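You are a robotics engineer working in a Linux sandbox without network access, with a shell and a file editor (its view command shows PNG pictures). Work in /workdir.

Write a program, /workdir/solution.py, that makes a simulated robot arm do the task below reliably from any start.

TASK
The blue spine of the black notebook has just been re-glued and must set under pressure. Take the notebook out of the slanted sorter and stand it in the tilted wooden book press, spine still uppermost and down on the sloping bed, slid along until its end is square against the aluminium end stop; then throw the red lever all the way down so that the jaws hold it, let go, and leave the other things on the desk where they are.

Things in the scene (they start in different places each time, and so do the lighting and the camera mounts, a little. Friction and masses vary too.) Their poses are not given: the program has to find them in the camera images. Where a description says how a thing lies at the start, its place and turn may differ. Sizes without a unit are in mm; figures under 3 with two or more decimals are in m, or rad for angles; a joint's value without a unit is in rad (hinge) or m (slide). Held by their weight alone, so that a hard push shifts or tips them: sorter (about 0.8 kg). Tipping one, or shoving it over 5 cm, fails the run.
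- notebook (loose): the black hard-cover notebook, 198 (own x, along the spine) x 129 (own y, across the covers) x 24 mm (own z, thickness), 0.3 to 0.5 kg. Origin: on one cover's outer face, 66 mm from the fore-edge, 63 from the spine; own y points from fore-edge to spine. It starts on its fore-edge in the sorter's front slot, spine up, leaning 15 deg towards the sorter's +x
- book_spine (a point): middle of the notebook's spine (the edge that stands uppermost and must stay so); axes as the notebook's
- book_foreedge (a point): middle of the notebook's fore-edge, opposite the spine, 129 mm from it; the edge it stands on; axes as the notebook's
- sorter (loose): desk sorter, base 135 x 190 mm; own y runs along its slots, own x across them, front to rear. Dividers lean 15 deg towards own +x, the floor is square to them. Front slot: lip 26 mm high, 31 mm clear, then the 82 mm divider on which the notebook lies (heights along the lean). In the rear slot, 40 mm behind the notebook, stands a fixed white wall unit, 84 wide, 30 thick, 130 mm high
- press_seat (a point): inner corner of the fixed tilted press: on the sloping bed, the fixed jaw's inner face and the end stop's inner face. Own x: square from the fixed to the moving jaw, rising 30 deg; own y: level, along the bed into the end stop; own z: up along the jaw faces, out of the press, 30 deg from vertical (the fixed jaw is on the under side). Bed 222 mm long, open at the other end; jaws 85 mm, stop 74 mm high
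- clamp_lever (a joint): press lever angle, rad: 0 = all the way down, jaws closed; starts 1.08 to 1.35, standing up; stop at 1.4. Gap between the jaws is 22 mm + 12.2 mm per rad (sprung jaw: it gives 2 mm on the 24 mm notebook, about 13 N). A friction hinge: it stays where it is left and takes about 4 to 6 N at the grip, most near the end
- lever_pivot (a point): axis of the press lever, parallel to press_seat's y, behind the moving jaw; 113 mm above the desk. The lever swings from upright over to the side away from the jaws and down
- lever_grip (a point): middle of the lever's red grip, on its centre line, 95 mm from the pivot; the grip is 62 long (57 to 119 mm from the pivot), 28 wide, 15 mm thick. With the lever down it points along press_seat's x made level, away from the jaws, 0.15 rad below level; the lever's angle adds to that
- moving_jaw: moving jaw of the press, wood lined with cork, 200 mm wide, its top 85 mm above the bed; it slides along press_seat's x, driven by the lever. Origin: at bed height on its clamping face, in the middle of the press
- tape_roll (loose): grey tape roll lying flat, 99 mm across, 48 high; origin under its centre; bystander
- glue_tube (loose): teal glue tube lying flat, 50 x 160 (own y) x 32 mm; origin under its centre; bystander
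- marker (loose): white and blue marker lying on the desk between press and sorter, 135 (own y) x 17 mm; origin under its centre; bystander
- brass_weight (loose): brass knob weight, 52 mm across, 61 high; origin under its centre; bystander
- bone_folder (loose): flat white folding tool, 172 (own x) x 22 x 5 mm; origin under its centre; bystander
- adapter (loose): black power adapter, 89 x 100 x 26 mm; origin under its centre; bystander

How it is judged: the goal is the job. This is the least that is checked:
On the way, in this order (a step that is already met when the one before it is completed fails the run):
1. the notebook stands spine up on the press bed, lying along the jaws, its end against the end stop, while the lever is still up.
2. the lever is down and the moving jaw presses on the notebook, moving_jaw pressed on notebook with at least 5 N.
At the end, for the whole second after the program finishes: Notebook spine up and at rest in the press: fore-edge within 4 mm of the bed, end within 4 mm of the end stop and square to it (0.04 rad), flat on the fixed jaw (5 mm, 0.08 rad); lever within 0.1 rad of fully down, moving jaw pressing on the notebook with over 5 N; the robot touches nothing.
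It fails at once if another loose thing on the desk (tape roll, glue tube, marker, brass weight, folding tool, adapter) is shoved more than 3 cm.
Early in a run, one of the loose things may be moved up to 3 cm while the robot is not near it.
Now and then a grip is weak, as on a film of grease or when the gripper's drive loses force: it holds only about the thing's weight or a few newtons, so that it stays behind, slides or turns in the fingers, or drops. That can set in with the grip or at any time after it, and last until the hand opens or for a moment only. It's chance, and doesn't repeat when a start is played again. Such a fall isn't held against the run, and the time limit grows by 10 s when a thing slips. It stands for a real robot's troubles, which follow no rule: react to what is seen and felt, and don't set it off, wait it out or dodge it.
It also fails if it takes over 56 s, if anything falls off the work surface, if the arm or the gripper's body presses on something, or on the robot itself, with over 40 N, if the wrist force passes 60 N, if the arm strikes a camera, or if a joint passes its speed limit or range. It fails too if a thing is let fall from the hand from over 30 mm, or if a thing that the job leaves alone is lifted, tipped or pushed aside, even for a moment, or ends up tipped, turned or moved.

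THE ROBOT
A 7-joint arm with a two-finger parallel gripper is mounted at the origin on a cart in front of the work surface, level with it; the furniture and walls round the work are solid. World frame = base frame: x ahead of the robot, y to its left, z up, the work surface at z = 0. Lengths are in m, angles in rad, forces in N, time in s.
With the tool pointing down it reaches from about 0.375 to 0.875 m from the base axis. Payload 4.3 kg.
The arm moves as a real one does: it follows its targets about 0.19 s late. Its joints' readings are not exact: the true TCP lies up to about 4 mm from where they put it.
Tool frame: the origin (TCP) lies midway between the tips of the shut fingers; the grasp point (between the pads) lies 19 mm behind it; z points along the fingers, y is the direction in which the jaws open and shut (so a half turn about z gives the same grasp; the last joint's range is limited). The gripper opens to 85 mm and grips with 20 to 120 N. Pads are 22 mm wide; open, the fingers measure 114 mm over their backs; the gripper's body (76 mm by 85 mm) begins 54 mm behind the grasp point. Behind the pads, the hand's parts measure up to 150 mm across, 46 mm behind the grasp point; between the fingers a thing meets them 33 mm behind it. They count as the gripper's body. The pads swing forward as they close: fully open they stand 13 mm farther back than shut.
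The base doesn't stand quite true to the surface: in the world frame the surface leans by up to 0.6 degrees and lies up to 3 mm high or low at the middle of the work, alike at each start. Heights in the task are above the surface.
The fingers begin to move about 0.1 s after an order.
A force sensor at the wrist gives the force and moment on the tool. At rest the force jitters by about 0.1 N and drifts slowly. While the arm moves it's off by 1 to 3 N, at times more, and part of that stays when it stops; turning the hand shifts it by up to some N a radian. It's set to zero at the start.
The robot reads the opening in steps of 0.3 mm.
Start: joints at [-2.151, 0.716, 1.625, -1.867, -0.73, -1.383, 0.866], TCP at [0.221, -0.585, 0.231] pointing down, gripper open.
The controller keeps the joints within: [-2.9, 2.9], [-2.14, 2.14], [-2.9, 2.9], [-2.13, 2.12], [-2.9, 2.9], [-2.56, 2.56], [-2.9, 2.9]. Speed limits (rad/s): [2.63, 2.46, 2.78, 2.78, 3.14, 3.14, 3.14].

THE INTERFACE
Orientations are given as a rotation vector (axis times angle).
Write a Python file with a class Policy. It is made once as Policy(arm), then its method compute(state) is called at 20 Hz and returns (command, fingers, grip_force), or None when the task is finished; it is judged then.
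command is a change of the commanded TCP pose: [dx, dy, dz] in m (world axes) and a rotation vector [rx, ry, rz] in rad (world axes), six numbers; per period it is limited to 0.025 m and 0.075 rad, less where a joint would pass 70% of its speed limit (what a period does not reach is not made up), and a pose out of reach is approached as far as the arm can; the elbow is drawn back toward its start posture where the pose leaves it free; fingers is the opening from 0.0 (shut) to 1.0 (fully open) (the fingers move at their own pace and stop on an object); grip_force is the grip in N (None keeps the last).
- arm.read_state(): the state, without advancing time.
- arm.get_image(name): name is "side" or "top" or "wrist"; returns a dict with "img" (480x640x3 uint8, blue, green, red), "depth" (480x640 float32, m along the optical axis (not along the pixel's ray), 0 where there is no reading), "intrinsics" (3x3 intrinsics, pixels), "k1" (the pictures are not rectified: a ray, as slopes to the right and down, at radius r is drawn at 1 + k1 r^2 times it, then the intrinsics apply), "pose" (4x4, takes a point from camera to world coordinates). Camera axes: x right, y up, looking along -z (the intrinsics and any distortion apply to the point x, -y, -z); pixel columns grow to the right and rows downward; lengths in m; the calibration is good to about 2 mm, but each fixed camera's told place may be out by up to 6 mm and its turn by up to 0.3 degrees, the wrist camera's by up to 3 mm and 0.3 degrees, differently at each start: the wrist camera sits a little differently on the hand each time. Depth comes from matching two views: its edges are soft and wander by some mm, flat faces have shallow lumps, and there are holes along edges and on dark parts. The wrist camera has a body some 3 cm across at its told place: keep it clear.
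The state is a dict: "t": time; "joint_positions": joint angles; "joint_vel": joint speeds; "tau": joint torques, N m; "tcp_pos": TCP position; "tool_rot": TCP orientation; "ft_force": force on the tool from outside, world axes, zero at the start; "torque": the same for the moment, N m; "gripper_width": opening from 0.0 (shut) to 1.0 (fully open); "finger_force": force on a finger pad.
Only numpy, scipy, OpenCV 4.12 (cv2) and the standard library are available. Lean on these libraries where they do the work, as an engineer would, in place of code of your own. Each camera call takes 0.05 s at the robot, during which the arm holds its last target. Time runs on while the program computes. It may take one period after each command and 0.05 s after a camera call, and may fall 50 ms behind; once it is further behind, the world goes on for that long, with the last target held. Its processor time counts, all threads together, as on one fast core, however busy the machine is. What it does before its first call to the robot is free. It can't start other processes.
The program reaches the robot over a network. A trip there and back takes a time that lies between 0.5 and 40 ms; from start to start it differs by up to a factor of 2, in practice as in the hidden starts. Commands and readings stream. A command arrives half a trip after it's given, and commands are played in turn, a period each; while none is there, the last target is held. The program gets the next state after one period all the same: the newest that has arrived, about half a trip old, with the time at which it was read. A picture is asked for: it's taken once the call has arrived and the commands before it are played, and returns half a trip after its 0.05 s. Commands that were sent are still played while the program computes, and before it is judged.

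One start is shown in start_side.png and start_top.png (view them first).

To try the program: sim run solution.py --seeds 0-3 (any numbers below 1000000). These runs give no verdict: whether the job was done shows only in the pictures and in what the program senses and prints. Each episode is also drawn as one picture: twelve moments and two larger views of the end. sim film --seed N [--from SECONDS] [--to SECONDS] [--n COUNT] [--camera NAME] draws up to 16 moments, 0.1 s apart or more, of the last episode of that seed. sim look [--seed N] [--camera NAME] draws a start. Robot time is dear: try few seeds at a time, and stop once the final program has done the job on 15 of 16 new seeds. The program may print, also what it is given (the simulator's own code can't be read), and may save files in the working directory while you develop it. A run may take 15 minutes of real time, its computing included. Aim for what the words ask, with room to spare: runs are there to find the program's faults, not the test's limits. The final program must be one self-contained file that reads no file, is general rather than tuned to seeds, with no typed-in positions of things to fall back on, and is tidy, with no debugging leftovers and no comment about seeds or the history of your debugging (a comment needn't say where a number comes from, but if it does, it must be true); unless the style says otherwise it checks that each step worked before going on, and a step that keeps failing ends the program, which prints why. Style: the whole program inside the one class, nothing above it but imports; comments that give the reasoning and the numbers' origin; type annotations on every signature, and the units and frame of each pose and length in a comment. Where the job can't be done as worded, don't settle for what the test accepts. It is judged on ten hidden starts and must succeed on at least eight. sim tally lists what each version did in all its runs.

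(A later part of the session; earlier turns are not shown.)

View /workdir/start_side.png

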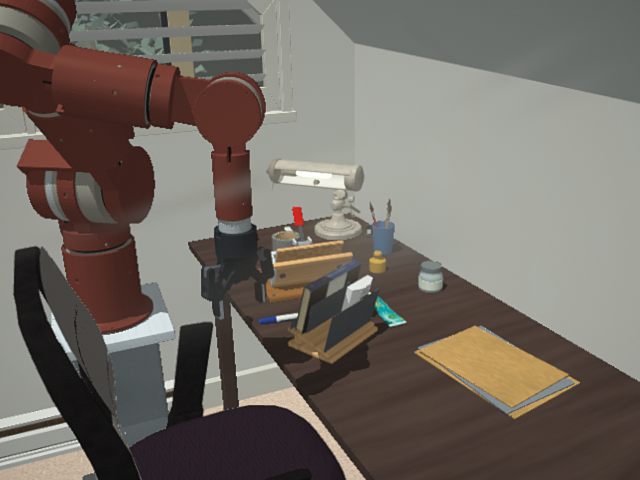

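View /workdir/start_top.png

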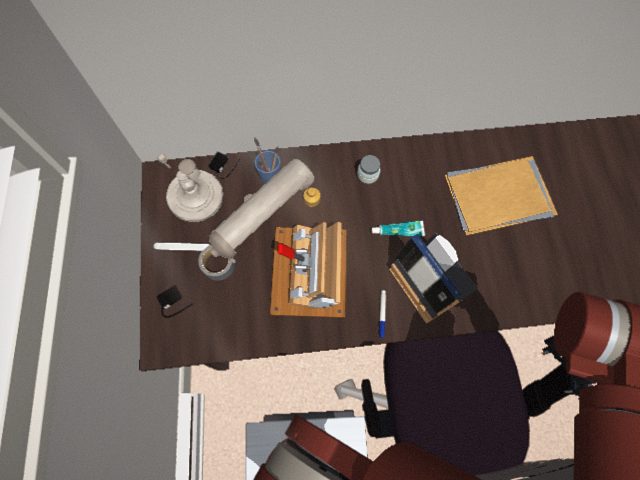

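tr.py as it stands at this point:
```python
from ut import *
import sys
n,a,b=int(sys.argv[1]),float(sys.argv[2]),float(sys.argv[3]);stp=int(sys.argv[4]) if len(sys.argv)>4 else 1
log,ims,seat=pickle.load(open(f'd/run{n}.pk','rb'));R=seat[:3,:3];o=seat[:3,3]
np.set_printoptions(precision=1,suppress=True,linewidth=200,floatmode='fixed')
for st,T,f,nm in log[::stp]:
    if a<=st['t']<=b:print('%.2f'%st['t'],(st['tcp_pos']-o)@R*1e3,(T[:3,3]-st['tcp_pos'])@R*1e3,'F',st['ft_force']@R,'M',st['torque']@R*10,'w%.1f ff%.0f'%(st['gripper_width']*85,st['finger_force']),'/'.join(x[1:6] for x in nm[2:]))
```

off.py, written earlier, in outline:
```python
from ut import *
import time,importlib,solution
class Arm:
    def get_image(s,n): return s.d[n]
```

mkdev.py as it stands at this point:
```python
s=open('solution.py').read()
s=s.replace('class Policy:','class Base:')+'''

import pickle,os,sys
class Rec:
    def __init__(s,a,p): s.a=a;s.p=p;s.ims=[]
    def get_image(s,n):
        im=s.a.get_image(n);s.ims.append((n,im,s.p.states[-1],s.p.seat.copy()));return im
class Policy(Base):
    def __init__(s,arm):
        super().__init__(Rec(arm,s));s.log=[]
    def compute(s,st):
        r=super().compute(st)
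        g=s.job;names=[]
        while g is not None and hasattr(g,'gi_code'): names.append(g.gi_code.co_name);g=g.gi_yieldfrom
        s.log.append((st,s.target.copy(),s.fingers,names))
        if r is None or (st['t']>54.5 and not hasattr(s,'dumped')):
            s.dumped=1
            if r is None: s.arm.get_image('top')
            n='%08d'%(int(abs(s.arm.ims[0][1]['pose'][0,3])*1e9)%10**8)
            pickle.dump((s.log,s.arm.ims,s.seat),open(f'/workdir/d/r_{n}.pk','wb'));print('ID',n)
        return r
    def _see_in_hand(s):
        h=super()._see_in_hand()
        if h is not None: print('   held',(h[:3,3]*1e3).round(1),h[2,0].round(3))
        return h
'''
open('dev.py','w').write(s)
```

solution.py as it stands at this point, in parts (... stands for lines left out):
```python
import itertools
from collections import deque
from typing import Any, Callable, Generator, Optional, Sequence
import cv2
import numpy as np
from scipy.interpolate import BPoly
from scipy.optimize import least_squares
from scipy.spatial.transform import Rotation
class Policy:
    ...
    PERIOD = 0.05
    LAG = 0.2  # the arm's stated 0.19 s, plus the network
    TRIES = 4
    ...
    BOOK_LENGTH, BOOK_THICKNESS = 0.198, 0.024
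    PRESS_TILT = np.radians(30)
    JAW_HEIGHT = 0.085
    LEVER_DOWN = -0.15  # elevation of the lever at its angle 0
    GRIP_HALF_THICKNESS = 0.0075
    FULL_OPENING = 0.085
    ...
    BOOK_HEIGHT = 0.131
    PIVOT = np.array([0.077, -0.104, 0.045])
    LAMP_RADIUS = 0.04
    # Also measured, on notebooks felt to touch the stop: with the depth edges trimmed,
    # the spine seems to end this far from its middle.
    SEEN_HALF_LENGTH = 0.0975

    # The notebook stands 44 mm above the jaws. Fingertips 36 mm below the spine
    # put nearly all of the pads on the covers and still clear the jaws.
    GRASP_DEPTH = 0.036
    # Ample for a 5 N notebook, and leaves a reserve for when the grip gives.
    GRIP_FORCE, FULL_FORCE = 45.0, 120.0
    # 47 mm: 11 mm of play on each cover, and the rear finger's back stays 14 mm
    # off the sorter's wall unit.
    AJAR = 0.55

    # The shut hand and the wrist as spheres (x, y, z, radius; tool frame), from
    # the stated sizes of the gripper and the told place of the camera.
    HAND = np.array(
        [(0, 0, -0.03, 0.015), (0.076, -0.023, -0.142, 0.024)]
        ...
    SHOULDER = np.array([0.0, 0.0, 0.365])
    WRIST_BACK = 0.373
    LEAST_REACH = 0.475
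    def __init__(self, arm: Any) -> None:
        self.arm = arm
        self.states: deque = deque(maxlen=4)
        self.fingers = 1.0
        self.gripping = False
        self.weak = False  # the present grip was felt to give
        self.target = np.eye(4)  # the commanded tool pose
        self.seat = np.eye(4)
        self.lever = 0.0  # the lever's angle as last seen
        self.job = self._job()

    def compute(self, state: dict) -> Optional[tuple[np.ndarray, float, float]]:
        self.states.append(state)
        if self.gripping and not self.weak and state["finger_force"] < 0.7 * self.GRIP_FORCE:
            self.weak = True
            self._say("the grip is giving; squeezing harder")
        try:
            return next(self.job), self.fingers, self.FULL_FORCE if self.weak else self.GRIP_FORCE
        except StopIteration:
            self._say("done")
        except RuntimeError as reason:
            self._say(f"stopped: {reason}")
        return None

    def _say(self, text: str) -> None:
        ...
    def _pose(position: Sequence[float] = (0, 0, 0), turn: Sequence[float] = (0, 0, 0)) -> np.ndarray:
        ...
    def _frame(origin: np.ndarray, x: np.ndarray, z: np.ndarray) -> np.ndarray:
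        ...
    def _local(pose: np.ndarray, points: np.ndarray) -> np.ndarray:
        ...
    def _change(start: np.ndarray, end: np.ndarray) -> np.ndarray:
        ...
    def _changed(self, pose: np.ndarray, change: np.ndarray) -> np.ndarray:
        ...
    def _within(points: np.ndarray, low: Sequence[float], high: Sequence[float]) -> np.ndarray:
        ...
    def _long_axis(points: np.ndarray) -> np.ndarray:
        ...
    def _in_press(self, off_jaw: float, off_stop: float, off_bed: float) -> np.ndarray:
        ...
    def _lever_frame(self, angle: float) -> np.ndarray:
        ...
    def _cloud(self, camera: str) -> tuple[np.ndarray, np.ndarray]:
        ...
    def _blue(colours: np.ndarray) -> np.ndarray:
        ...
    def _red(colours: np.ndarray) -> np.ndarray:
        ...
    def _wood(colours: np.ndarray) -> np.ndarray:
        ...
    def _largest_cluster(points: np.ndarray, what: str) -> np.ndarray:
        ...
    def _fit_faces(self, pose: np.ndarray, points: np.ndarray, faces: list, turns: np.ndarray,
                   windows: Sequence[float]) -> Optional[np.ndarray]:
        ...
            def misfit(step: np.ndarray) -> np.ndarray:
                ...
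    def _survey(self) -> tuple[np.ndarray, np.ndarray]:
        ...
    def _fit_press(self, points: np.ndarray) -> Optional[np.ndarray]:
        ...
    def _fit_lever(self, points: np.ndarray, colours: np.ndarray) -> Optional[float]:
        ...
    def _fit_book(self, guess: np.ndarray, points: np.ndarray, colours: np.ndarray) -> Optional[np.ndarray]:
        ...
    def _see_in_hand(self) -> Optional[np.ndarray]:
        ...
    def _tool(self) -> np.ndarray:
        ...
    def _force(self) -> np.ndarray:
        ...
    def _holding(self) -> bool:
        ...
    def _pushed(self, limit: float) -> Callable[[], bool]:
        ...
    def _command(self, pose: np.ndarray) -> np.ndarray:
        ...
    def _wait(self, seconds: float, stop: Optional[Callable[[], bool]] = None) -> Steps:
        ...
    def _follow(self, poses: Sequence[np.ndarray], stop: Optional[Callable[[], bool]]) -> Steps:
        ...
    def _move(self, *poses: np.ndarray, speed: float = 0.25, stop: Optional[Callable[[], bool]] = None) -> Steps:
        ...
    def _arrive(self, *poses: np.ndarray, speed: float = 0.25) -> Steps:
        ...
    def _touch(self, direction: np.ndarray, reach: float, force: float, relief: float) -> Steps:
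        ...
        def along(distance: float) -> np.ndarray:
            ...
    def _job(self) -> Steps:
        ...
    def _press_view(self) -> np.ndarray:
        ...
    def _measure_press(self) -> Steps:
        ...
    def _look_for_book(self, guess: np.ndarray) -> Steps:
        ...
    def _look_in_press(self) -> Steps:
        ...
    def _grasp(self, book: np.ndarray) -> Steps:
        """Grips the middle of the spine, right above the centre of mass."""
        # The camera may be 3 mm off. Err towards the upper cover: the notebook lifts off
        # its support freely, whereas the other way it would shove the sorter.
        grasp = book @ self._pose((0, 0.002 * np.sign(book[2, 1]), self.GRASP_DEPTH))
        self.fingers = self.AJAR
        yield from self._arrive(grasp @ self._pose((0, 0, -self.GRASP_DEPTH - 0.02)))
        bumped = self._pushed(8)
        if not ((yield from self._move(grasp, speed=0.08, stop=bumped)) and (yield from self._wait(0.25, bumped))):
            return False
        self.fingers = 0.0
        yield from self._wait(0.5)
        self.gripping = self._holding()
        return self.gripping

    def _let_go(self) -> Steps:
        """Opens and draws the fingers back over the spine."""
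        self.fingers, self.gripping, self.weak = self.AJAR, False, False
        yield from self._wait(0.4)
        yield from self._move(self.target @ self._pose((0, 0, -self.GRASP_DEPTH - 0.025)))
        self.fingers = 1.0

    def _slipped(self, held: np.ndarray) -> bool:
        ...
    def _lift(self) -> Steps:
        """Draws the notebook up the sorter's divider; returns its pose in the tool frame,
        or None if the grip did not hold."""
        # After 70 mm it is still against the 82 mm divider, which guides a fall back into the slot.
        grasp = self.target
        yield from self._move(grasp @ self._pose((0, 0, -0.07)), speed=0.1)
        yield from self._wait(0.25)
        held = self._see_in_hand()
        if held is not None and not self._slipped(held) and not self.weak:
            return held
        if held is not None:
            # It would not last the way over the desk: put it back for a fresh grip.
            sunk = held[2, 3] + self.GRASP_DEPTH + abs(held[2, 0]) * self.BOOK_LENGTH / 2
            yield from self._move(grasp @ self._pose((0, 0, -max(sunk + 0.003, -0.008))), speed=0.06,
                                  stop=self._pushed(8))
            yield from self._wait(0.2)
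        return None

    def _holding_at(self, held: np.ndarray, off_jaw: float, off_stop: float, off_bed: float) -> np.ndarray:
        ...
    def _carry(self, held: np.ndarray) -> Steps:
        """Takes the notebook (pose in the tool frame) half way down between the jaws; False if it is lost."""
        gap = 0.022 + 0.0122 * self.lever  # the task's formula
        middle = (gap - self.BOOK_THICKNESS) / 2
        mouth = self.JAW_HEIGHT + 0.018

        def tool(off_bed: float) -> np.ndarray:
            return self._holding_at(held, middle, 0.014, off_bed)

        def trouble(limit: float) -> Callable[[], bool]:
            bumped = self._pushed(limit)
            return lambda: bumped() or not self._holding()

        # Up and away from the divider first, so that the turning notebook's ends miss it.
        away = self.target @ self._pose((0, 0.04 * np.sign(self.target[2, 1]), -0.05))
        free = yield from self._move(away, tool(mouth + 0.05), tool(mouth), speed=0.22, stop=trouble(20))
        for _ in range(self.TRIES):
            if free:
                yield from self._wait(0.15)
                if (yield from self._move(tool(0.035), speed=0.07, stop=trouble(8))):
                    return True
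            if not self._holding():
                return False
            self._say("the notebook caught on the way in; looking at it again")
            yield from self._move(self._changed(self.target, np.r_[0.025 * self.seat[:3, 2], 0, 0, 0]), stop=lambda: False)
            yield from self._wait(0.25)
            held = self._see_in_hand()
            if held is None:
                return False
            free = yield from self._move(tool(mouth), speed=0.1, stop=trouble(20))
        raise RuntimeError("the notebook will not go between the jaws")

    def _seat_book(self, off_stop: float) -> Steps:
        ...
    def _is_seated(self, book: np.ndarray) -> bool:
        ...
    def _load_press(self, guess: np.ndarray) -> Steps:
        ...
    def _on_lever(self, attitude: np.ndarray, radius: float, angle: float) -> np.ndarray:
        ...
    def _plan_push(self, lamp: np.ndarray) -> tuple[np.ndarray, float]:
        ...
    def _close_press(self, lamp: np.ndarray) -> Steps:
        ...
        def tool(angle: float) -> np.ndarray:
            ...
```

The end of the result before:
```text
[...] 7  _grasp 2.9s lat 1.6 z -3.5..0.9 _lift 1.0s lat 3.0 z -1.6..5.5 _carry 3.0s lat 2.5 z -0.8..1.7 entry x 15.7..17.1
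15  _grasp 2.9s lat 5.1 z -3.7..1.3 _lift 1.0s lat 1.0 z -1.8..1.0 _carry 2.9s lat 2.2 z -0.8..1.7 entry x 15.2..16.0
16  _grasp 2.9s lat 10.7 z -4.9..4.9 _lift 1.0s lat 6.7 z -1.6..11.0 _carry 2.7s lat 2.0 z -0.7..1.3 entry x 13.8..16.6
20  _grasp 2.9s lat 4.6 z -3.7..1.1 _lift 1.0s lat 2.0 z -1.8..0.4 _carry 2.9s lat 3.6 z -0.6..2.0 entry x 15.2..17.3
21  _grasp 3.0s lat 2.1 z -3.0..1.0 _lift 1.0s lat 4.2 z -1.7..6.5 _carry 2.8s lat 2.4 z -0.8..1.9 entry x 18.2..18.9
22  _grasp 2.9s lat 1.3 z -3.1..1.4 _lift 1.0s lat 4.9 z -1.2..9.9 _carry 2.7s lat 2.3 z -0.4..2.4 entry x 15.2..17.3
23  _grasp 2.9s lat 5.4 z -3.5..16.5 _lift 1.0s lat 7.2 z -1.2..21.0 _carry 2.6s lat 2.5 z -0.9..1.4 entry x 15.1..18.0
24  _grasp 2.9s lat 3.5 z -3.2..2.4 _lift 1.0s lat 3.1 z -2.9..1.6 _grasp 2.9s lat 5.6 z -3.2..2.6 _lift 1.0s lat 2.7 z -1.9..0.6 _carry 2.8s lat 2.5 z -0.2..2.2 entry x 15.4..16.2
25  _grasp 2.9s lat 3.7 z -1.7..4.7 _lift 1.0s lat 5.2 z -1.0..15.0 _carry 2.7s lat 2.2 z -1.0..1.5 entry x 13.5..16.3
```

```bash
cd /workdir; python3 tr.py 16 7 9 | grep -A14 -m1 "w4[0-5]\|w3" | cut -c1-150; echo; python3 tr.py 23 7 9.5 | grep -A14 -m1 "w4[0-5]\|w3" | cut -c1-150
cat > srt.py <<'E'
from off import *
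import sys
# sorter motion: white wall unit's front face and side ends, at the look and after the lift
for n in sys.argv[1:]:
    log,ims,seat=pickle.load(open(f'd/run{n}.pk','rb'));p=mk({'st':ims[0][2],'top':ims[0][1]});b,l=p._survey();o=[];B=None
    for nm,im,st,_ in ims[2:]:
        if nm!='wrist' or abs(p._local(seat,st['tcp_pos'])[0])<.06:continue
        p.arm.d['wrist']=im;p.states.append(st);P,C=p._cloud('wrist')
        if B is None:B=p._fit_book(b,P,C)
        Q=p._local(B,P);m=(C.min(1)>70)&(np.ptp(C,axis=1)<.2*C.max(1))&p._within(Q,(-.12,.04,.02),(.12,.07,.05));q=Q[m]
        o.append(np.r_[np.percentile(q[:,0],[1,99]).mean(),np.median(q[:,1]),np.polyfit(q[:,0],q[:,1],1)[0]]*1e3 if m.sum()>20 else np.full(3,np.nan))
    print(n,'dx dy mm, dyaw mrad',np.array(o[-1]-o[0]).round(1))
E
python3 srt.py 0 1 7 15 16 20 21 22 23 24 25
```

```text
7.68 [-215.0  -57.1  243.4] [ 2.6 -0.6 -0.7] F [ 1.6 -0.6 -1.3] M [-1.6 -0.1  1.0] w44.3 ff0 grasp/wait
7.73 [-215.5  -56.9  244.1] [ 3.1 -0.8 -1.4] F [ 1.1 -0.6 -1.0] M [-1.5  0.1  1.0] w37.3 ff0 grasp/wait
7.78 [-215.5  -56.8  244.5] [ 3.0 -1.0 -1.7] F [ 1.4 -0.4 -1.0] M [-1.6  0.1  1.0] w29.7 ff0 grasp/wait
7.83 [-215.0  -56.8  244.5] [ 2.5 -0.9 -1.8] F [-3.6 -6.5  7.7] M [-6.1 12.1  7.2] w23.0 ff46 grasp/wait
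7.88 [-214.4  -57.0  244.4] [ 1.9 -0.7 -1.7] F [-1.1 -1.1 -4.5] M [-3.9  2.1  2.5] w23.0 ff44 grasp/wait
7.93 [-213.8  -57.2  244.0] [ 1.4 -0.5 -1.3] F [-0.9 -0.7 -5.2] M [-3.6  1.5  2.3] w23.0 ff44 grasp/wait
7.98 [-213.3  -57.3  243.7] [ 0.9 -0.4 -1.0] F [-0.7 -1.6  1.8] M [-2.5  5.7  2.8] w23.0 ff45 grasp/wait
8.03 [-213.2  -57.4  243.6] [ 0.8 -0.3 -0.8] F [-0.7 -1.9  6.5] M [-1.4  8.7  2.8] w23.0 ff46 lift/move/follo
8.08 [-213.1  -57.5  243.6] [ 1.0 -0.5  0.1] F [-0.7 -1.6  5.3] M [-1.9  7.7  2.8] w23.0 ff45 lift/move/follo
8.13 [-212.9  -57.5  243.5] [ 1.8 -1.0  2.3] F [-0.8 -2.1  7.7] M [-1.5  9.5  3.2] w23.0 ff46 lift/move/follo
8.18 [-212.8  -57.5  243.4] [ 3.1 -1.9  5.8] F [-0.7 -1.9  5.7] M [-2.1  7.7  2.8] w23.0 ff46 lift/move/follo
8.23 [-212.6  -57.4  243.3] [ 4.9 -3.2 10.7] F [-1.2 -2.3  2.8] M [-4.7  7.2  3.6] w23.0 ff45 lift/move/follo
8.28 [-212.2  -57.3  243.2] [ 7.0 -4.8 16.8] F [-1.1 -1.0 -3.7] M [-4.8  2.0  2.6] w23.0 ff44 lift/move/follo
8.33 [-211.2  -57.4  243.2] [ 8.9 -6.5 23.6] F [-0.7  0.5 -5.6] M [-3.1  1.4  2.1] w23.0 ff44 lift/move/follo
8.38 [-209.9  -58.4  244.1] [10.7 -7.3 30.0] F [-0.8 -0.9 -6.0] M [-4.2  0.7  2.2] w23.0 ff44 lift/move/follo

7.92 [-182.5  -80.6  225.4] [ 1.0  0.6 -0.4] F [ 0.8  3.1 -0.0] M [-1.2  1.1  1.2] w43.2 ff0 grasp/wait
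7.97 [-183.0  -80.5  226.0] [ 1.6  0.5 -1.0] F [ 0.8  2.9 -0.2] M [-1.1  1.1  1.3] w36.2 ff0 grasp/wait
8.02 [-183.6  -80.4  226.6] [ 2.1  0.4 -1.5] F [0.8 2.9 0.1] M [-1.1  1.1  1.3] w28.6 ff0 grasp/wait
8.07 [-183.7  -80.2  227.0] [ 2.2  0.2 -1.9] F [12.8  3.0 10.9] M [  8.1 -17.6  -5.6] w23.0 ff43 grasp/wait
8.12 [-183.4  -79.9  227.0] [ 2.0 -0.0 -2.0] F [-0.9  3.3 -3.2] M [-1.2  2.2  1.8] w23.0 ff44 grasp/wait
8.17 [-183.4  -79.9  227.0] [ 2.0 -0.1 -2.0] F [1.7 1.6 0.3] M [-2.5 -0.5  1.7] w23.0 ff45 grasp/wait
8.22 [-183.5  -80.0  227.0] [ 2.0 -0.0 -1.9] F [ 6.0 -0.2 16.0] M [0.9 1.4 0.6] w23.0 ff47 grasp/wait
8.27 [-183.5  -79.9  227.0] [ 2.1 -0.1 -1.8] F [ 5.3 -0.5 16.5] M [0.0 3.0 1.0] w23.0 ff47 lift/move/follo
8.32 [-183.4  -79.9  227.0] [ 2.3 -0.3 -0.9] F [ 2.9  0.9 13.9] M [0.5 5.9 1.2] w23.0 ff46 lift/move/follo
8.37 [-183.4  -79.8  227.0] [ 3.1 -0.8  1.2] F [ 3.4 -0.1 16.8] M [-0.8  6.9  1.6] w23.0 ff47 lift/move/follo
8.42 [-183.4  -79.8  227.0] [ 4.4 -1.6  4.8] F [ 3.7 -0.7 17.7] M [-1.5  6.8  1.6] w23.0 ff47 lift/move/follo
8.47 [-183.3  -79.7  227.0] [ 6.1 -2.7  9.7] F [ 1.8 -1.2 11.7] M [-5.7  7.7  3.1] w23.0 ff46 lift/move/follo
8.52 [-182.9  -79.4  227.0] [ 8.0 -4.3 15.8] F [-1.2  1.9 -2.9] M [-3.8  2.8  2.2] w23.0 ff44 lift/move/follo
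8.57 [-182.0  -79.1  227.0] [ 9.6 -6.1 22.8] F [-1.8  3.2 -3.9] M [-2.1  3.2  1.9] w23.0 ff44 lift/move/follo
8.62 [-180.4  -79.4  227.8] [10.8 -7.3 29.5] F [-1.1  2.5 -4.7] M [-3.1  1.9  2.1] w23.0 ff44 lift/move/follo
0 dx dy mm, dyaw mrad [  1.5   0.7 -14.6]
1 dx dy mm, dyaw mrad [-0.3 -2.   6.8]
7 dx dy mm, dyaw mrad [  0.6   0.3 -14.6]
15 dx dy mm, dyaw mrad [ 1.9  0.6 -2.5]
16 dx dy mm, dyaw mrad [ 1.5 -0.1 -6. ]
20 dx dy mm, dyaw mrad [ 1.2  0.7 -9.8]
21 dx dy mm, dyaw mrad [ 1.1  0.7 -3. ]
22 dx dy mm, dyaw mrad [  1.4   0.2 -11. ]
23 dx dy mm, dyaw mrad [ 0.6  0.3 -2.7]
24 dx dy mm, dyaw mrad [ 1.5 -1.2 12.5]
25 dx dy mm, dyaw mrad [ 1.7 -0.3 -7.2]
```

```bash
cd /workdir; python3 - <<'E'
s=open('solution.py').read()
def rep(a,b,n=1):
    global s
    assert s.count(a)>=1,a
    s=s.replace(a,b)
rep('''(yield from self._wait(0.25, bumped))):
            return False
        self.fingers = 0.0
        yield from self._wait(0.5)
''','''(yield from self._wait(0.45, bumped))):
            return False
        # Ease the pads onto the covers: at full pace they would knock the sorter.
        for self.fingers in np.linspace(0.4, 0.24, 8):
            yield from self._wait(self.PERIOD)
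        self.fingers = 0.0
        yield from self._wait(0.35)
''')
open('solution.py','w').write(s)
E
python3 mkdev.py; cat dev.py > inj.py; cat >> inj.py <<'E'
Dev=Policy
class Policy(Dev):
    n=0;ov=None
    def compute(s,st):
        r=super().compute(st)
        if r is not None and s.ov: r=(r[0],)+s.ov
        return r
    def _lift(s):
        h=yield from super()._lift()
        for ov in ((0.0,120.),(0.05,120.),(0.0,45.)):
            s.ov=ov; yield from s._wait(0.5); print('   ov',ov,s.states[-1]['finger_force'])
        s.ov=None
        if h is not None: h=h@s._pose((0,-0.011,0))   # wrong belief: lands on a jaw
        return h
    def _seat_book(s,o):
        s.n+=1
        if s.n>1: return (yield from super()._seat_book(o))
        yield from s._move(s.target@s._pose((0,0,-0.045)));yield from s._wait(0.3)   # then dropped from the slot's mouth
E
sim run inj.py --seeds 30
```

```text
seed 30: stopped at 13.23 s: the force at the wrist passed 60 N (13.23 s, 0.06 s of it while the program computed)
  peaks (forces smoothed over 0.04 s; joint_speed as a share of its limit): {'wrist_N': 67.99, 'joint_speed': 0.39}
  printed:
      2.8 s  press seat at [ 0.474 -0.115  0.031], lever at 1.32
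       held [  0.5  -0.3 -36.5] 0.003
       ov (0.0, 120.0) 117.44604706764221
       ov (0.05, 120.0) 117.44874715805054
       ov (0.0, 45.0) 117.44022130966187
seed 30 drawn, picture: /workdir/pics/film_36_30.png
1 run
```

```bash
cd /workdir; python3 - <<'E'
s=open('solution.py').read()
def rep(a,b,n=1):
    global s
    assert s.count(a)>=1,a
    s=s.replace(a,b)
rep('''    # Ample for a 5 N notebook, and leaves a reserve for when the grip gives.
    GRIP_FORCE, FULL_FORCE = 45.0, 120.0
''','''    # Ample for a 5 N notebook, yet light enough to give way in a collision.
    GRIP_FORCE = 26.0
''')
rep('''        self.gripping = False
        self.weak = False  # the present grip was felt to give
''','')
rep('''        if self.gripping and not self.weak and state["finger_force"] < 0.7 * self.GRIP_FORCE:
            self.weak = True
            self._say("the grip is giving; squeezing harder")
''','')
rep("self.FULL_FORCE if self.weak else self.GRIP_FORCE","self.GRIP_FORCE")
rep('''        self.gripping = self._holding()
        return self.gripping
''','''        return self._holding()
''')
rep("self.fingers, self.gripping, self.weak = self.AJAR, False, False","self.fingers = self.AJAR")
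rep('''        if held is not None and not self._slipped(held) and not self.weak:
''','''        firm = self.states[-1]["finger_force"] > 0.7 * self.GRIP_FORCE
        if held is not None and firm and not self._slipped(held):
''')
open('solution.py','w').write(s)
E
cat > inj_tail.py <<'E'
Dev=Policy
class Policy(Dev):
    n=0
    def _lift(s):
        h=yield from super()._lift()
        if h is not None: h=h@s._pose((0,-0.011,0))   # wrong belief: lands on a jaw
        return h
    def _seat_book(s,o):
        s.n+=1
        if s.n>1: return (yield from super()._seat_book(o))
        yield from s._move(s.target@s._pose((0,0,-0.045)));yield from s._wait(0.3)   # then dropped from the slot's mouth
E
python3 mkdev.py; cat dev.py inj_tail.py > inj.py; sim run inj.py --seeds 30
```

```text
seed 30: stopped at 11.92 s: the force at the wrist passed 60 N (11.92 s, 0.2 s of it while the program computed)
  peaks (forces smoothed over 0.04 s; joint_speed as a share of its limit): {'wrist_N': 61.27, 'joint_speed': 0.39}
  printed:
      3.0 s  press seat at [ 0.474 -0.115  0.031], lever at 1.32
       held [  0.8  -0.4 -36.6] 0.003
seed 30 drawn, picture: /workdir/pics/film_37_30.png
1 run
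```

```bash
cd /workdir; sed -i 's/GRIP_FORCE = 26.0/GRIP_FORCE = 20.0/; s/mouth = self.JAW_HEIGHT + 0.018/mouth = self.JAW_HEIGHT + 0.014/; s/self._move(tool(0.035), speed=0.07, stop=trouble(8))/self._move(tool(0.035), speed=0.04, stop=trouble(8))/' solution.py; python3 mkdev.py; cat dev.py inj_tail.py > inj.py; sim run inj.py --seeds 30
```

```text
seed 30: ran (38.53 s, 0.16 s of it while the program computed)
  peaks (forces smoothed over 0.04 s; joint_speed as a share of its limit): {'wrist_N': 57.56, 'joint_speed': 0.44}
  printed:
      2.9 s  press seat at [ 0.474 -0.115  0.031], lever at 1.32
       held [  0.8  -0.4 -36.6] 0.004
     12.2 s  the notebook caught on the way in; looking at it again
       held [ -0.3  -0.3 -43.5] 0.011
     18.4 s  notebook off stop 13.9 mm, jaw -0.3 mm, bed 0.6 mm; pitch 0.003, lean -0.002
       held [ -1.4  -0.1 -31.6] 0.01
     26.8 s  notebook off stop 0.7 mm, jaw -0.6 mm, bed 0.6 mm; pitch 0.001, lean 0.010
     26.8 s  lever push planned with 30 mm of room [ 180.   20. -180.] 0.078
     37.1 s  lever at 0.011
     37.1 s  notebook off stop 0.3 mm, jaw -0.3 mm, bed 0.6 mm; pitch 0.001, lean 0.005
     37.1 s  done
    ID 52905359
seed 30 drawn, picture: /workdir/pics/film_38_30.png
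1 run
```

```bash
cd /workdir; mv d/r_52905359.pk d/run30.pk; python3 tr.py 30 20 25.6 2 | cut -c1-150; sed -n '/def _job/,$p' solution.py
```

```text
20.05 [  13.0 -113.0  152.2] [  0.8   0.1 -25.1] F [-0.4  0.7  0.5] M [0.3 3.2 0.2] w46.7 ff0 grasp/move/follo
20.15 [  11.9 -115.0  148.2] [  1.8   2.1 -34.8] F [-0.3  0.5  1.0] M [-0.2  3.4  0.2] w46.7 ff0 grasp/move/follo
20.25 [  12.3 -115.5  136.3] [  1.4   2.5 -33.9] F [-0.2  0.7  1.2] M [-0.2  3.3  0.1] w46.7 ff0 grasp/move/follo
20.35 [  13.0 -112.7  120.3] [  0.7  -0.2 -23.7] F [-0.9  0.2  0.4] M [0.0 3.2 0.0] w46.7 ff0 grasp/move/follo
20.45 [  13.7 -111.4  106.7] [ -0.0  -1.6 -11.1] F [-0.2  0.4 -0.8] M [0.0 3.2 0.1] w46.7 ff0 grasp/move/follo
20.55 [  14.1 -111.8   98.8] [-0.4 -1.2 -3.2] F [-0.2  0.6 -0.4] M [-0.1  3.3  0.2] w46.7 ff0 grasp/wait
20.65 [  14.1 -112.7   96.5] [-0.4 -0.3 -0.9] F [-0.5  0.4 -0.2] M [-0.1  3.3  0.2] w46.7 ff0 grasp/wait
20.75 [  14.0 -113.5   96.5] [-0.3  0.5 -0.9] F [-0.8  0.3  0.1] M [-0.1  3.2  0.1] w46.7 ff0 grasp/wait
20.85 [  13.9 -113.7   96.4] [-0.2  0.7 -0.8] F [-0.7 -0.1  0.2] M [-0.0  3.1  0.0] w46.7 ff0 grasp/wait
20.95 [  13.9 -113.4   96.1] [-0.2  0.4 -0.5] F [-0.6 -0.0  0.0] M [-0.1  3.2  0.1] w46.7 ff0 grasp/wait
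21.05 [  14.0 -113.2   95.9] [-0.3  0.2 -0.4] F [-0.5  0.1  0.2] M [-0.1  3.3  0.1] w46.7 ff0 grasp/wait
21.15 [  13.9 -113.2   95.9] [-0.2  0.2 -0.3] F [-0.5  0.2 -0.0] M [-0.0  3.3  0.0] w36.2 ff0 grasp/wait
21.25 [  13.8 -113.2   95.9] [-0.1  0.2 -0.3] F [-0.5  0.1 -0.0] M [-0.1  3.2  0.0] w28.3 ff0 grasp/wait
21.35 [  13.8 -113.2   95.9] [-0.1  0.2 -0.3] F [-2.2  0.3  1.8] M [ 0.2  6.5 -0.1] w24.5 ff1 grasp/wait
21.45 [  13.5 -113.3   96.0] [ 0.2  0.3 -0.4] F [-2.8  1.6  3.6] M [ 2.7  7.8 -0.7] w23.3 ff20 grasp/wait
21.55 [  13.5 -113.3   96.0] [ 0.2  0.3 -0.4] F [-2.8  1.7  2.9] M [ 2.8  7.6 -0.7] w23.3 ff19 grasp/wait
21.65 [  13.5 -113.3   96.0] [ 0.2  0.3 -0.4] F [-2.8  0.4 -0.1] M [0.3 7.8 0.1] w23.3 ff20 grasp/wait
21.75 [  13.5 -113.3   95.9] [ 0.2 -0.3  0.9] F [-3.2  0.0  3.1] M [-0.2  9.0 -0.1] w23.3 ff20 move/follo
21.85 [  13.5 -113.3   95.7] [ 0.2 -2.1  4.6] F [-3.6  0.2  3.2] M [-0.5 10.0 -0.1] w23.3 ff20 move/follo
21.95 [  13.6 -113.3   95.6] [ 0.1 -2.7  6.0] F [-3.9  1.1  1.2] M [ 1.6 11.2 -0.3] w23.3 ff20 move/follo
22.05 [  13.8 -112.7   96.3] [-0.1 -3.2  5.3] F [-1.9  0.5 -2.6] M [-0.1  6.6  0.1] w23.3 ff20 seat_/seat_/wait
22.15 [  13.1 -113.7   98.9] [ 0.6 -2.3  2.7] F [-1.5  0.7 -2.2] M [ 1.1  4.0 -0.7] w23.3 ff20 seat_/seat_/wait
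22.25 [  12.8 -116.1  101.2] [0.9 0.4 0.4] F [-1.5  0.5 -1.9] M [ 0.7  4.7 -0.8] w23.3 ff20 seat_/seat_/move/follo
22.42 [  13.0 -116.1  101.7] [1.1 3.8 0.6] F [-2.2  0.5 -2.3] M [ 0.1  6.6 -0.3] w23.3 ff20 seat_/seat_/move/follo
22.52 [  13.2 -116.0  101.6] [1.6 8.7 1.5] F [-3.6  0.2  0.3] M [-0.9  9.7 -0.2] w23.3 ff20 seat_/seat_/move/follo
22.62 [  13.9 -115.2  102.5] [1.0 9.4 0.9] F [-2.4 -0.3 -3.0] M [-0.9  7.2  0.1] w23.3 ff20 seat_/seat_/move/follo
22.72 [  15.0 -111.3  103.4] [-0.1  5.6 -0.0] F [-2.0  0.5 -3.0] M [-0.1  7.1  0.2] w23.3 ff20 seat_/seat_/wait
22.82 [  15.3 -106.7  103.6] [-0.4  0.9 -0.2] F [-2.3  0.8 -2.7] M [0.5 6.9 0.1] w23.3 ff20 seat_/seat_/wait
22.92 [  14.4 -104.6  104.1] [ 0.5 -1.2 -0.7] F [-2.4  1.2 -2.6] M [0.7 7.3 0.2] w23.3 ff20 seat_/seat_/wait
23.02 [  14.4 -105.0  104.2] [ 0.5 -0.7 -0.8] F [-2.2  0.4 -2.6] M [0.1 7.3 0.1] w23.3 ff20 seat_/seat_/wait
23.12 [  14.5 -105.2  104.2] [ 0.5  0.1 -0.8] F [-2.0  0.3 -2.7] M [0.1 7.1 0.1] w23.3 ff20 seat_/seat_/touch
23.22 [  14.5 -105.3  104.2] [ 0.4  0.8 -0.8] F [-2.2  0.5 -2.7] M [0.1 7.2 0.2] w23.3 ff20 seat_/seat_/touch
23.32 [  14.7 -105.5  104.2] [ 0.3  1.5 -0.8] F [-2.2  0.3 -2.5] M [0.0 7.2 0.1] w23.3 ff20 seat_/seat_/touch
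23.42 [  15.0 -105.7  104.2] [-0.1  2.3 -0.8] F [-2.3  0.2 -2.6] M [0.1 7.1 0.1] w23.3 ff20 seat_/seat_/touch
23.52 [  15.1 -105.6  104.2] [-0.2  2.9 -0.8] F [-2.4  0.3 -2.5] M [-0.1  7.2  0.1] w23.3 ff20 seat_/seat_/touch
23.62 [  15.2 -104.6  103.9] [-0.3  2.4 -0.6] F [-2.1  0.5 -2.4] M [0.1 7.1 0.1] w23.3 ff20 seat_/seat_/touch
23.72 [  15.2 -103.3  103.6] [-0.2  1.8 -0.2] F [-2.3  0.3 -2.6] M [0.0 7.1 0.1] w23.3 ff20 seat_/seat_/touch
23.82 [  15.1 -102.5  103.4] [-0.2  1.5 -0.0] F [-2.4  0.5 -2.5] M [0.1 7.2 0.2] w23.3 ff20 seat_/seat_/touch
23.92 [  15.0 -102.0  103.4] [-0.0  1.6  0.0] F [-2.3  0.2 -2.7] M [-0.0  7.2  0.1] w23.3 ff20 seat_/seat_/touch
24.02 [  14.9 -101.4  103.4] [0.0 1.7 0.0] F [-2.4  0.5 -2.7] M [-0.0  7.2  0.2] w23.3 ff20 seat_/seat_/touch
24.12 [  15.0 -100.8  103.5] [-0.1  1.6 -0.1] F [-2.5  0.6 -2.9] M [0.0 7.2 0.1] w23.3 ff20 seat_/seat_/touch
24.22 [  15.1 -100.5  103.8] [-0.2 -0.0 -0.4] F [-2.5 -1.8 -3.0] M [-4.9  7.7  0.2] w23.3 ff20 seat_/seat_/touch/wait
24.32 [  15.1 -100.3  104.0] [-0.2 -0.2 -0.6] F [-2.8 -3.4 -2.5] M [-9.2  8.0  0.2] w23.3 ff20 seat_/seat_/touch/wait
24.42 [  15.1 -100.3  104.0] [-0.2 -0.2 -0.6] F [-2.7 -3.5 -2.8] M [-9.2  8.1  0.1] w23.3 ff20 seat_/seat_/touch/wait
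24.52 [  15.1 -100.3  104.0] [-0.2 -0.2 -0.6] F [-2.8 -3.7 -2.7] M [-9.1  8.0  0.3] w23.3 ff20 let_g/wait
24.62 [  15.1 -100.3  104.0] [-0.2 -0.2 -0.6] F [-2.9 -0.7 -0.1] M [-1.7  7.9  0.0] w26.8 ff1 let_g/wait
24.72 [  15.1 -100.3  104.0] [-0.2 -0.2 -0.6] F [-0.6  0.6  0.3] M [-0.1  3.3  0.2] w41.4 ff0 let_g/wait
24.82 [  15.1 -100.3  104.0] [-0.2 -0.2 -0.6] F [-0.7  0.5  0.3] M [-0.0  3.3  0.2] w46.7 ff0 let_g/wait
24.92 [  15.1 -100.3  104.0] [-0.2 -0.2  0.6] F [-0.6  0.5  0.1] M [-0.1  3.2  0.2] w46.7 ff0 let_g/move/follo
25.02 [  15.1 -100.3  104.0] [-0.2 -0.1  6.8] F [-0.6  0.5  0.1] M [-0.1  3.3  0.2] w46.7 ff0 let_g/move/follo
25.12 [ 14.8 -99.4 104.1] [ 0.2 -1.0 18.7] F [-0.6  0.6 -0.3] M [0.0 3.3 0.2] w46.7 ff0 let_g/move/follo
25.22 [ 15.2 -98.9 106.4] [-0.2 -1.2 31.3] F [-0.6  0.3 -0.8] M [0.0 3.3 0.1] w46.7 ff0 let_g/move/follo
25.32 [ 17.0 -99.6 114.9] [-2.1 -0.4 36.7] F [-0.1 -0.1 -0.5] M [-0.0  3.3  0.2] w46.7 ff0 let_g/move/follo
25.42 [  17.0 -100.8  129.7] [-2.1  0.8 31.1] F [ 0.0  0.6 -0.6] M [-0.0  3.3  0.1] w46.7 ff0 let_g/move/follo
25.52 [  15.8 -101.5  145.9] [-0.8  1.7 18.3] F [-0.6  0.3  0.3] M [-0.0  3.3  0.1] w46.7 ff0 let_g/move/follo
    def _job(self) -> Steps:
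        self.target = self._tool()
        book, lamp = self._survey()
        yield from self._measure_press()
        yield from self._load_press(book)
        yield from self._close_press(lamp)

    def _press_view(self) -> np.ndarray:
        """Tool pose 13 degrees more upright than the jaws, from which the camera sees the
        fixed jaw's face, the stop and the lever, or a seated notebook's spine and cover."""
        return (self._in_press(0.006, -0.018, -0.04) @ self._pose(turn=(np.radians(-13), 0, 0))
                @ self._pose((0, 0, -0.12)))

    def _measure_press(self) -> Steps:
        # Rise early: the way there passes over the sorter.
        lift = np.array([0, 0, 0.1, 0, 0, 0])
        yield from self._arrive(self._changed(self.target, lift), self._press_view(), speed=0.28)
        for _ in range(self.TRIES):
            points, colours = self._cloud("wrist")
            seat = self._fit_press(points)
            if seat is not None:
                shift = np.linalg.norm(seat[:3, 3] - self.seat[:3, 3])
                self.seat = seat
                lever = self._fit_lever(points, colours)
                if lever is not None and shift < 0.025:
                    self.lever = lever
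                    self._say(f"press seat at {seat[:3, 3].round(3)}, lever at {lever:.2f}")
                    return
            yield from self._arrive(self._press_view())
        raise RuntimeError("cannot make out the press from close up")

    def _look_for_book(self, guess: np.ndarray) -> Steps:
        """Book pose seen from straight above the guess, or None."""
        level = guess[:3, 0] * (1, 1, 0)
        above = self._frame(guess[:3, 3], level, np.array([0, 0, -1.0]))
        self.fingers = 1.0
        for back in (0.11, 0.16):
            yield from self._arrive(above @ self._pose((-0.005, 0, -back)))
            book = self._fit_book(guess, *self._cloud("wrist"))
            if book is not None:
                return book
        return None

    def _look_in_press(self) -> Steps:
        """Book pose in the press, or None. Seen from where the seat was measured, so
        that the errors of camera and arm are the same in both."""
        yield from self._arrive(self._press_view())
        for _ in range(2):
            book = self._fit_book(self._in_press(0, 0, 0), *self._cloud("wrist"))
            if book is not None:
                return book
            yield from self._wait(0.2)
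        return None

    def _grasp(self, book: np.ndarray) -> Steps:
        """Grips the middle of the spine, right above the centre of mass."""
        # The camera may be 3 mm off. Err towards the upper cover: the notebook lifts off
        # its support freely, whereas the other way it would shove the sorter.
        grasp = book @ self._pose((0, 0.002 * np.sign(book[2, 1]), self.GRASP_DEPTH))
        self.fingers = self.AJAR
        yield from self._arrive(grasp @ self._pose((0, 0, -self.GRASP_DEPTH - 0.02)))
        bumped = self._pushed(8)
        if not ((yield from self._move(grasp, speed=0.08, stop=bumped)) and (yield from self._wait(0.45, bumped))):
            return False
        # Ease the pads onto the covers: at full pace they would knock the sorter.
        for self.fingers in np.linspace(0.4, 0.24, 8):
            yield from self._wait(self.PERIOD)
        self.fingers = 0.0
        yield from self._wait(0.35)
        return self._holding()

    def _let_go(self) -> Steps:
        """Opens and draws the fingers back over the spine."""
        self.fingers = self.AJAR
        yield from self._wait(0.4)
        yield from self._move(self.target @ self._pose((0, 0, -self.GRASP_DEPTH - 0.025)))
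        self.fingers = 1.0

    def _slipped(self, held: np.ndarray) -> bool:
        """Whether the book (pose in the tool frame) has left its place by more than the camera's error."""
        return np.hypot(held[0, 3], held[2, 3] + self.GRASP_DEPTH) > 0.007 or abs(held[2, 0]) > 0.06

    def _lift(self) -> Steps:
        """Draws the notebook up the sorter's divider; returns its pose in the tool frame,
        or None if the grip did not hold."""
        # After 70 mm it is still against the 82 mm divider, which guides a fall back into the slot.
        grasp = self.target
        yield from self._move(grasp @ self._pose((0, 0, -0.07)), speed=0.1)
        yield from self._wait(0.25)
        held = self._see_in_hand()
        firm = self.states[-1]["finger_force"] > 0.7 * self.GRIP_FORCE
        if held is not None and firm and not self._slipped(held):
            return held
        if held is not None:
            # It would not last the way over the desk: put it back for a fresh grip.
            sunk = held[2, 3] + self.GRASP_DEPTH + abs(held[2, 0]) * self.BOOK_LENGTH / 2
            yield from self._move(grasp @ self._pose((0, 0, -max(sunk + 0.003, -0.008))), speed=0.06,
                                  stop=self._pushed(8))
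            yield from self._wait(0.2)
        return None

    def _holding_at(self, held: np.ndarray, off_jaw: float, off_stop: float, off_bed: float) -> np.ndarray:
        """Tool pose that gives the held book (pose in the tool frame) these gaps in the press."""
        tool = self._in_press(off_jaw, off_stop, off_bed) @ np.linalg.inv(held)
        # If the notebook has ridden up into the hand, the fingertips must still clear the jaws.
        short = self.JAW_HEIGHT + 0.008 - self._local(self.seat, tool[:3, 3])[2]
        return self._changed(tool, np.r_[max(short, 0) * self.seat[:3, 2], 0, 0, 0])

    def _carry(self, held: np.ndarray) -> Steps:
        """Takes the notebook (pose in the tool frame) half way down between the jaws; False if it is lost."""
        gap = 0.022 + 0.0122 * self.lever  # the task's formula
        middle = (gap - self.BOOK_THICKNESS) / 2
        mouth = self.JAW_HEIGHT + 0.014

        def tool(off_bed: float) -> np.ndarray:
            return self._holding_at(held, middle, 0.014, off_bed)

        def trouble(limit: float) -> Callable[[], bool]:
            bumped = self._pushed(limit)
            return lambda: bumped() or not self._holding()

        # Up and away from the divider first, so that the turning notebook's ends miss it.
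        away = self.target @ self._pose((0, 0.04 * np.sign(self.target[2, 1]), -0.05))
        free = yield from self._move(away, tool(mouth + 0.05), tool(mouth), speed=0.22, stop=trouble(20))
        for _ in range(self.TRIES):
            if free:
                yield from self._wait(0.15)
                if (yield from self._move(tool(0.035), speed=0.04, stop=trouble(8))):
                    return True
            if not self._holding():
                return False
            self._say("the notebook caught on the way in; looking at it again")
            yield from self._move(self._changed(self.target, np.r_[0.025 * self.seat[:3, 2], 0, 0, 0]), stop=lambda: False)
            yield from self._wait(0.25)
            held = self._see_in_hand()
            if held is None:
                return False
            free = yield from self._move(tool(mouth), speed=0.1, stop=trouble(20))
        raise RuntimeError("the notebook will not go between the jaws")

    def _seat_book(self, off_stop: float) -> Steps:
        """From inside the slot, slides the notebook until the end stop is felt.

        It hovers 3 to 4 mm off the bed and the fixed jaw, where no friction can be
        mistaken for the stop. Once let go, its weight settles it on both.
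        """
        yield from self._wait(0.25)
        held = self._see_in_hand()
        if held is None:
            return
        if self._slipped(held):
            self._say("the notebook has shifted in the fingers; allowing for it")
        bumped = self._pushed(6)
        if (yield from self._move(self._holding_at(held, 0.003, off_stop, 0.004), speed=0.035, stop=bumped)):
            yield from self._wait(0.4, bumped)
        if not (yield from self._touch(self.seat[:3, 1], off_stop + 0.008, 2.5, 0.0)):
            self._say("the end stop was not felt")

    def _is_seated(self, book: np.ndarray) -> bool:
        """Checks a book pose against the seat, more tightly than the task does."""
        offset = np.linalg.inv(self._in_press(0, 0, 0)) @ book
        off_stop, off_jaw, off_bed = offset[:3, 3] * (1, -1, -1)
        lean, pitch, _ = Rotation.from_matrix(offset[:3, :3]).as_rotvec()
        self._say(f"notebook off stop {off_stop * 1e3:.1f} mm, jaw {off_jaw * 1e3:.1f} mm, "
                  f"bed {off_bed * 1e3:.1f} mm; pitch {pitch:.3f}, lean {lean:.3f}")
        return (off_stop < 0.0025 and abs(off_bed) < 0.003 and abs(off_jaw) < 0.004
                and abs(pitch) < 0.025 and abs(lean) < 0.06)

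    def _load_press(self, guess: np.ndarray) -> Steps:
        for _ in range(self.TRIES):
            book = yield from self._look_for_book(guess)
            if book is None:
                raise RuntimeError("the notebook no longer stands spine up where the hand can take it")
            guess = book
            held = (yield from self._lift()) if (yield from self._grasp(book)) else None
            if held is None:
                self._say("the grip in the sorter did not hold")
                yield from self._let_go()
                continue
            if (yield from self._carry(held)):
                yield from self._seat_book(0.007)
            else:
                self._say("the notebook fell from the hand")
            yield from self._let_go()
            book = yield from self._look_in_press()
            if book is not None:
                break
        else:
            raise RuntimeError("could not bring the notebook into the press")

        for _ in range(self.TRIES):
            if self._is_seated(book):
                return
            if (yield from self._grasp(book)):
                yield from self._move(self.target @ self._pose((0.003, 0, -0.006)))
                yield from self._seat_book(0.005)
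            yield from self._let_go()
            book = yield from self._look_in_press()
            if book is None:
                break
        raise RuntimeError("could not seat the notebook against the end stop")

    def _on_lever(self, attitude: np.ndarray, radius: float, angle: float) -> np.ndarray:
        """Tool position(s) (world) at which shut fingertips of this attitude (3x3, world)
        rest on the grip, at this radius and lever angle."""
        lever = self._lever_frame(angle)
        # The tip is about 22 x 14 mm, and its lowest corner touches first.
        corner = abs(lever[:3, 2] @ attitude[..., :2]) @ (0.011, 0.007)
        return lever[:3, 3] + radius * lever[:3, 0] + np.multiply.outer(corner + self.GRIP_HALF_THICKNESS, lever[:3, 2])

    def _plan_push(self, lamp: np.ndarray) -> tuple[np.ndarray, float]:
        """Tool attitude (3x3, world) and radius on the lever with the most room all along the swing.

        Upright, the hand would meet the lamp; leaning far, the press; leaning towards
        the base, the elbow's limit. The best way between them depends on where the
        press stands.
        """
        # Bearing of the lean and heading of the tool's x are counted from the level
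        # direction in which the lever points; the hand leans back over the press.
        choices = np.radians(list(itertools.product(range(180, 111, -10), range(20, 51, 5), range(-210, -119, 30))))
        bearing, lean, heading = choices.T
        level = self._lever_frame(-self.LEVER_DOWN)[:3, :3]
        leaning = Rotation.from_euler("ZYZ", np.column_stack([bearing, lean, heading - bearing])).as_matrix()
        attitudes = level @ leaning @ np.diag([1.0, -1.0, -1.0])
        spheres, radii = np.einsum("aij,sj->asi", attitudes, self.HAND[:, :3]), self.HAND[:, 3]
        # Boxes in the seat frame: notebook, jaws, and the lever's bearing.
        boxes = np.array([((0, -0.198, 0), (0.024, 0, 0.129)), ((0, -0.222, 0), (0.05, 0, 0.085)),
                          ((0.05, -0.135, 0), (0.105, -0.075, 0.06))])
        axis = lamp[1] - lamp[0]
        plans = []
        for radius in (0.078, 0.095):
            room = np.full(len(attitudes), 0.03)  # more than this earns nothing
            for angle in np.linspace(0, self.lever + 0.25, 7):
                tips = self._on_lever(attitudes, radius, angle)
                centres = tips[:, None] + spheres
                share = np.clip((centres - lamp[0]) @ axis / max(axis @ axis, 1e-9), 0, 1)
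                gaps = np.linalg.norm(centres - lamp[0] - share[..., None] * axis, axis=-1) - self.LAMP_RADIUS
                local = self._local(self.seat, centres)
                for low, high in boxes:
                    # The press is known some 5 mm better than the lamp.
                    gaps = np.minimum(gaps, np.linalg.norm(local - np.clip(local, low, high), axis=-1) + 0.005)
                reach = np.linalg.norm(tips - self.WRIST_BACK * attitudes[:, :, 2] - self.SHOULDER, axis=1)
                room = np.minimum.reduce([room, (gaps - radii).min(axis=1), (reach - self.LEAST_REACH) / 2])
            # Among equals, turn the wrist least and keep the elbow open.
            score = room + 0.001 * (heading + bearing)
            plans.append((score.max(), room[score.argmax()], attitudes[score.argmax()], radius, choices[score.argmax()]))
        _, room, attitude, radius, ch = max(plans, key=lambda plan: plan[0])
        self._say(f"lever push planned with {room * 1e3:.0f} mm of room {np.degrees(ch)} {radius}")
        return attitude, radius

    def _close_press(self, lamp: np.ndarray) -> Steps:
        attitude, radius = self._plan_push(lamp)

        def tool(angle: float) -> np.ndarray:
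            return self._frame(self._on_lever(attitude, radius, angle), attitude[:, 0], attitude[:, 2])

        for _ in range(self.TRIES - 1):
            self.fingers = 0.0
            first = max(self.lever + 0.25, 1.3)  # at least 2 cm short of the grip
            entry = tool(first)
            yield from self._arrive(entry @ self._pose((0, 0, -0.04)), entry)
            rest = self._force()
            # Swing in 2.5 s to about 7 mm above the lever's stop, then feel for that.
            angles = np.interp(np.cos(np.linspace(0, np.pi, 50)), (-1, 1), (0.06, first))
            if (yield from self._follow([tool(angle) for angle in angles], self._pushed(25))):
                yield from self._wait(0.3)
                down = -self._lever_frame(0)[:3, 2]
                load = (rest - self._force()) @ down
                yield from self._touch(down, 0.016, max(13 - load, 4), 0.004)
            yield from self._move(tool(0.7), entry)
            yield from self._move(self._press_view())
            self.fingers = 1.0  # only now, clear of the lamp
            yield from self._wait(0.6)
            points, colours = self._cloud("wrist")
            lever = self._fit_lever(points, colours)
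            if lever is None:
                raise RuntimeError("cannot see the lever to check it")
            self.lever = lever
            self._say(f"lever at {lever:.3f}")
            if lever < 0.06:
                book = self._fit_book(self._in_press(0, 0, 0), points, colours)
                if book is None or not self._is_seated(book):
                    raise RuntimeError("the lever is down, but the notebook does not look seated")
                return
        raise RuntimeError("the lever will not go all the way down")
```

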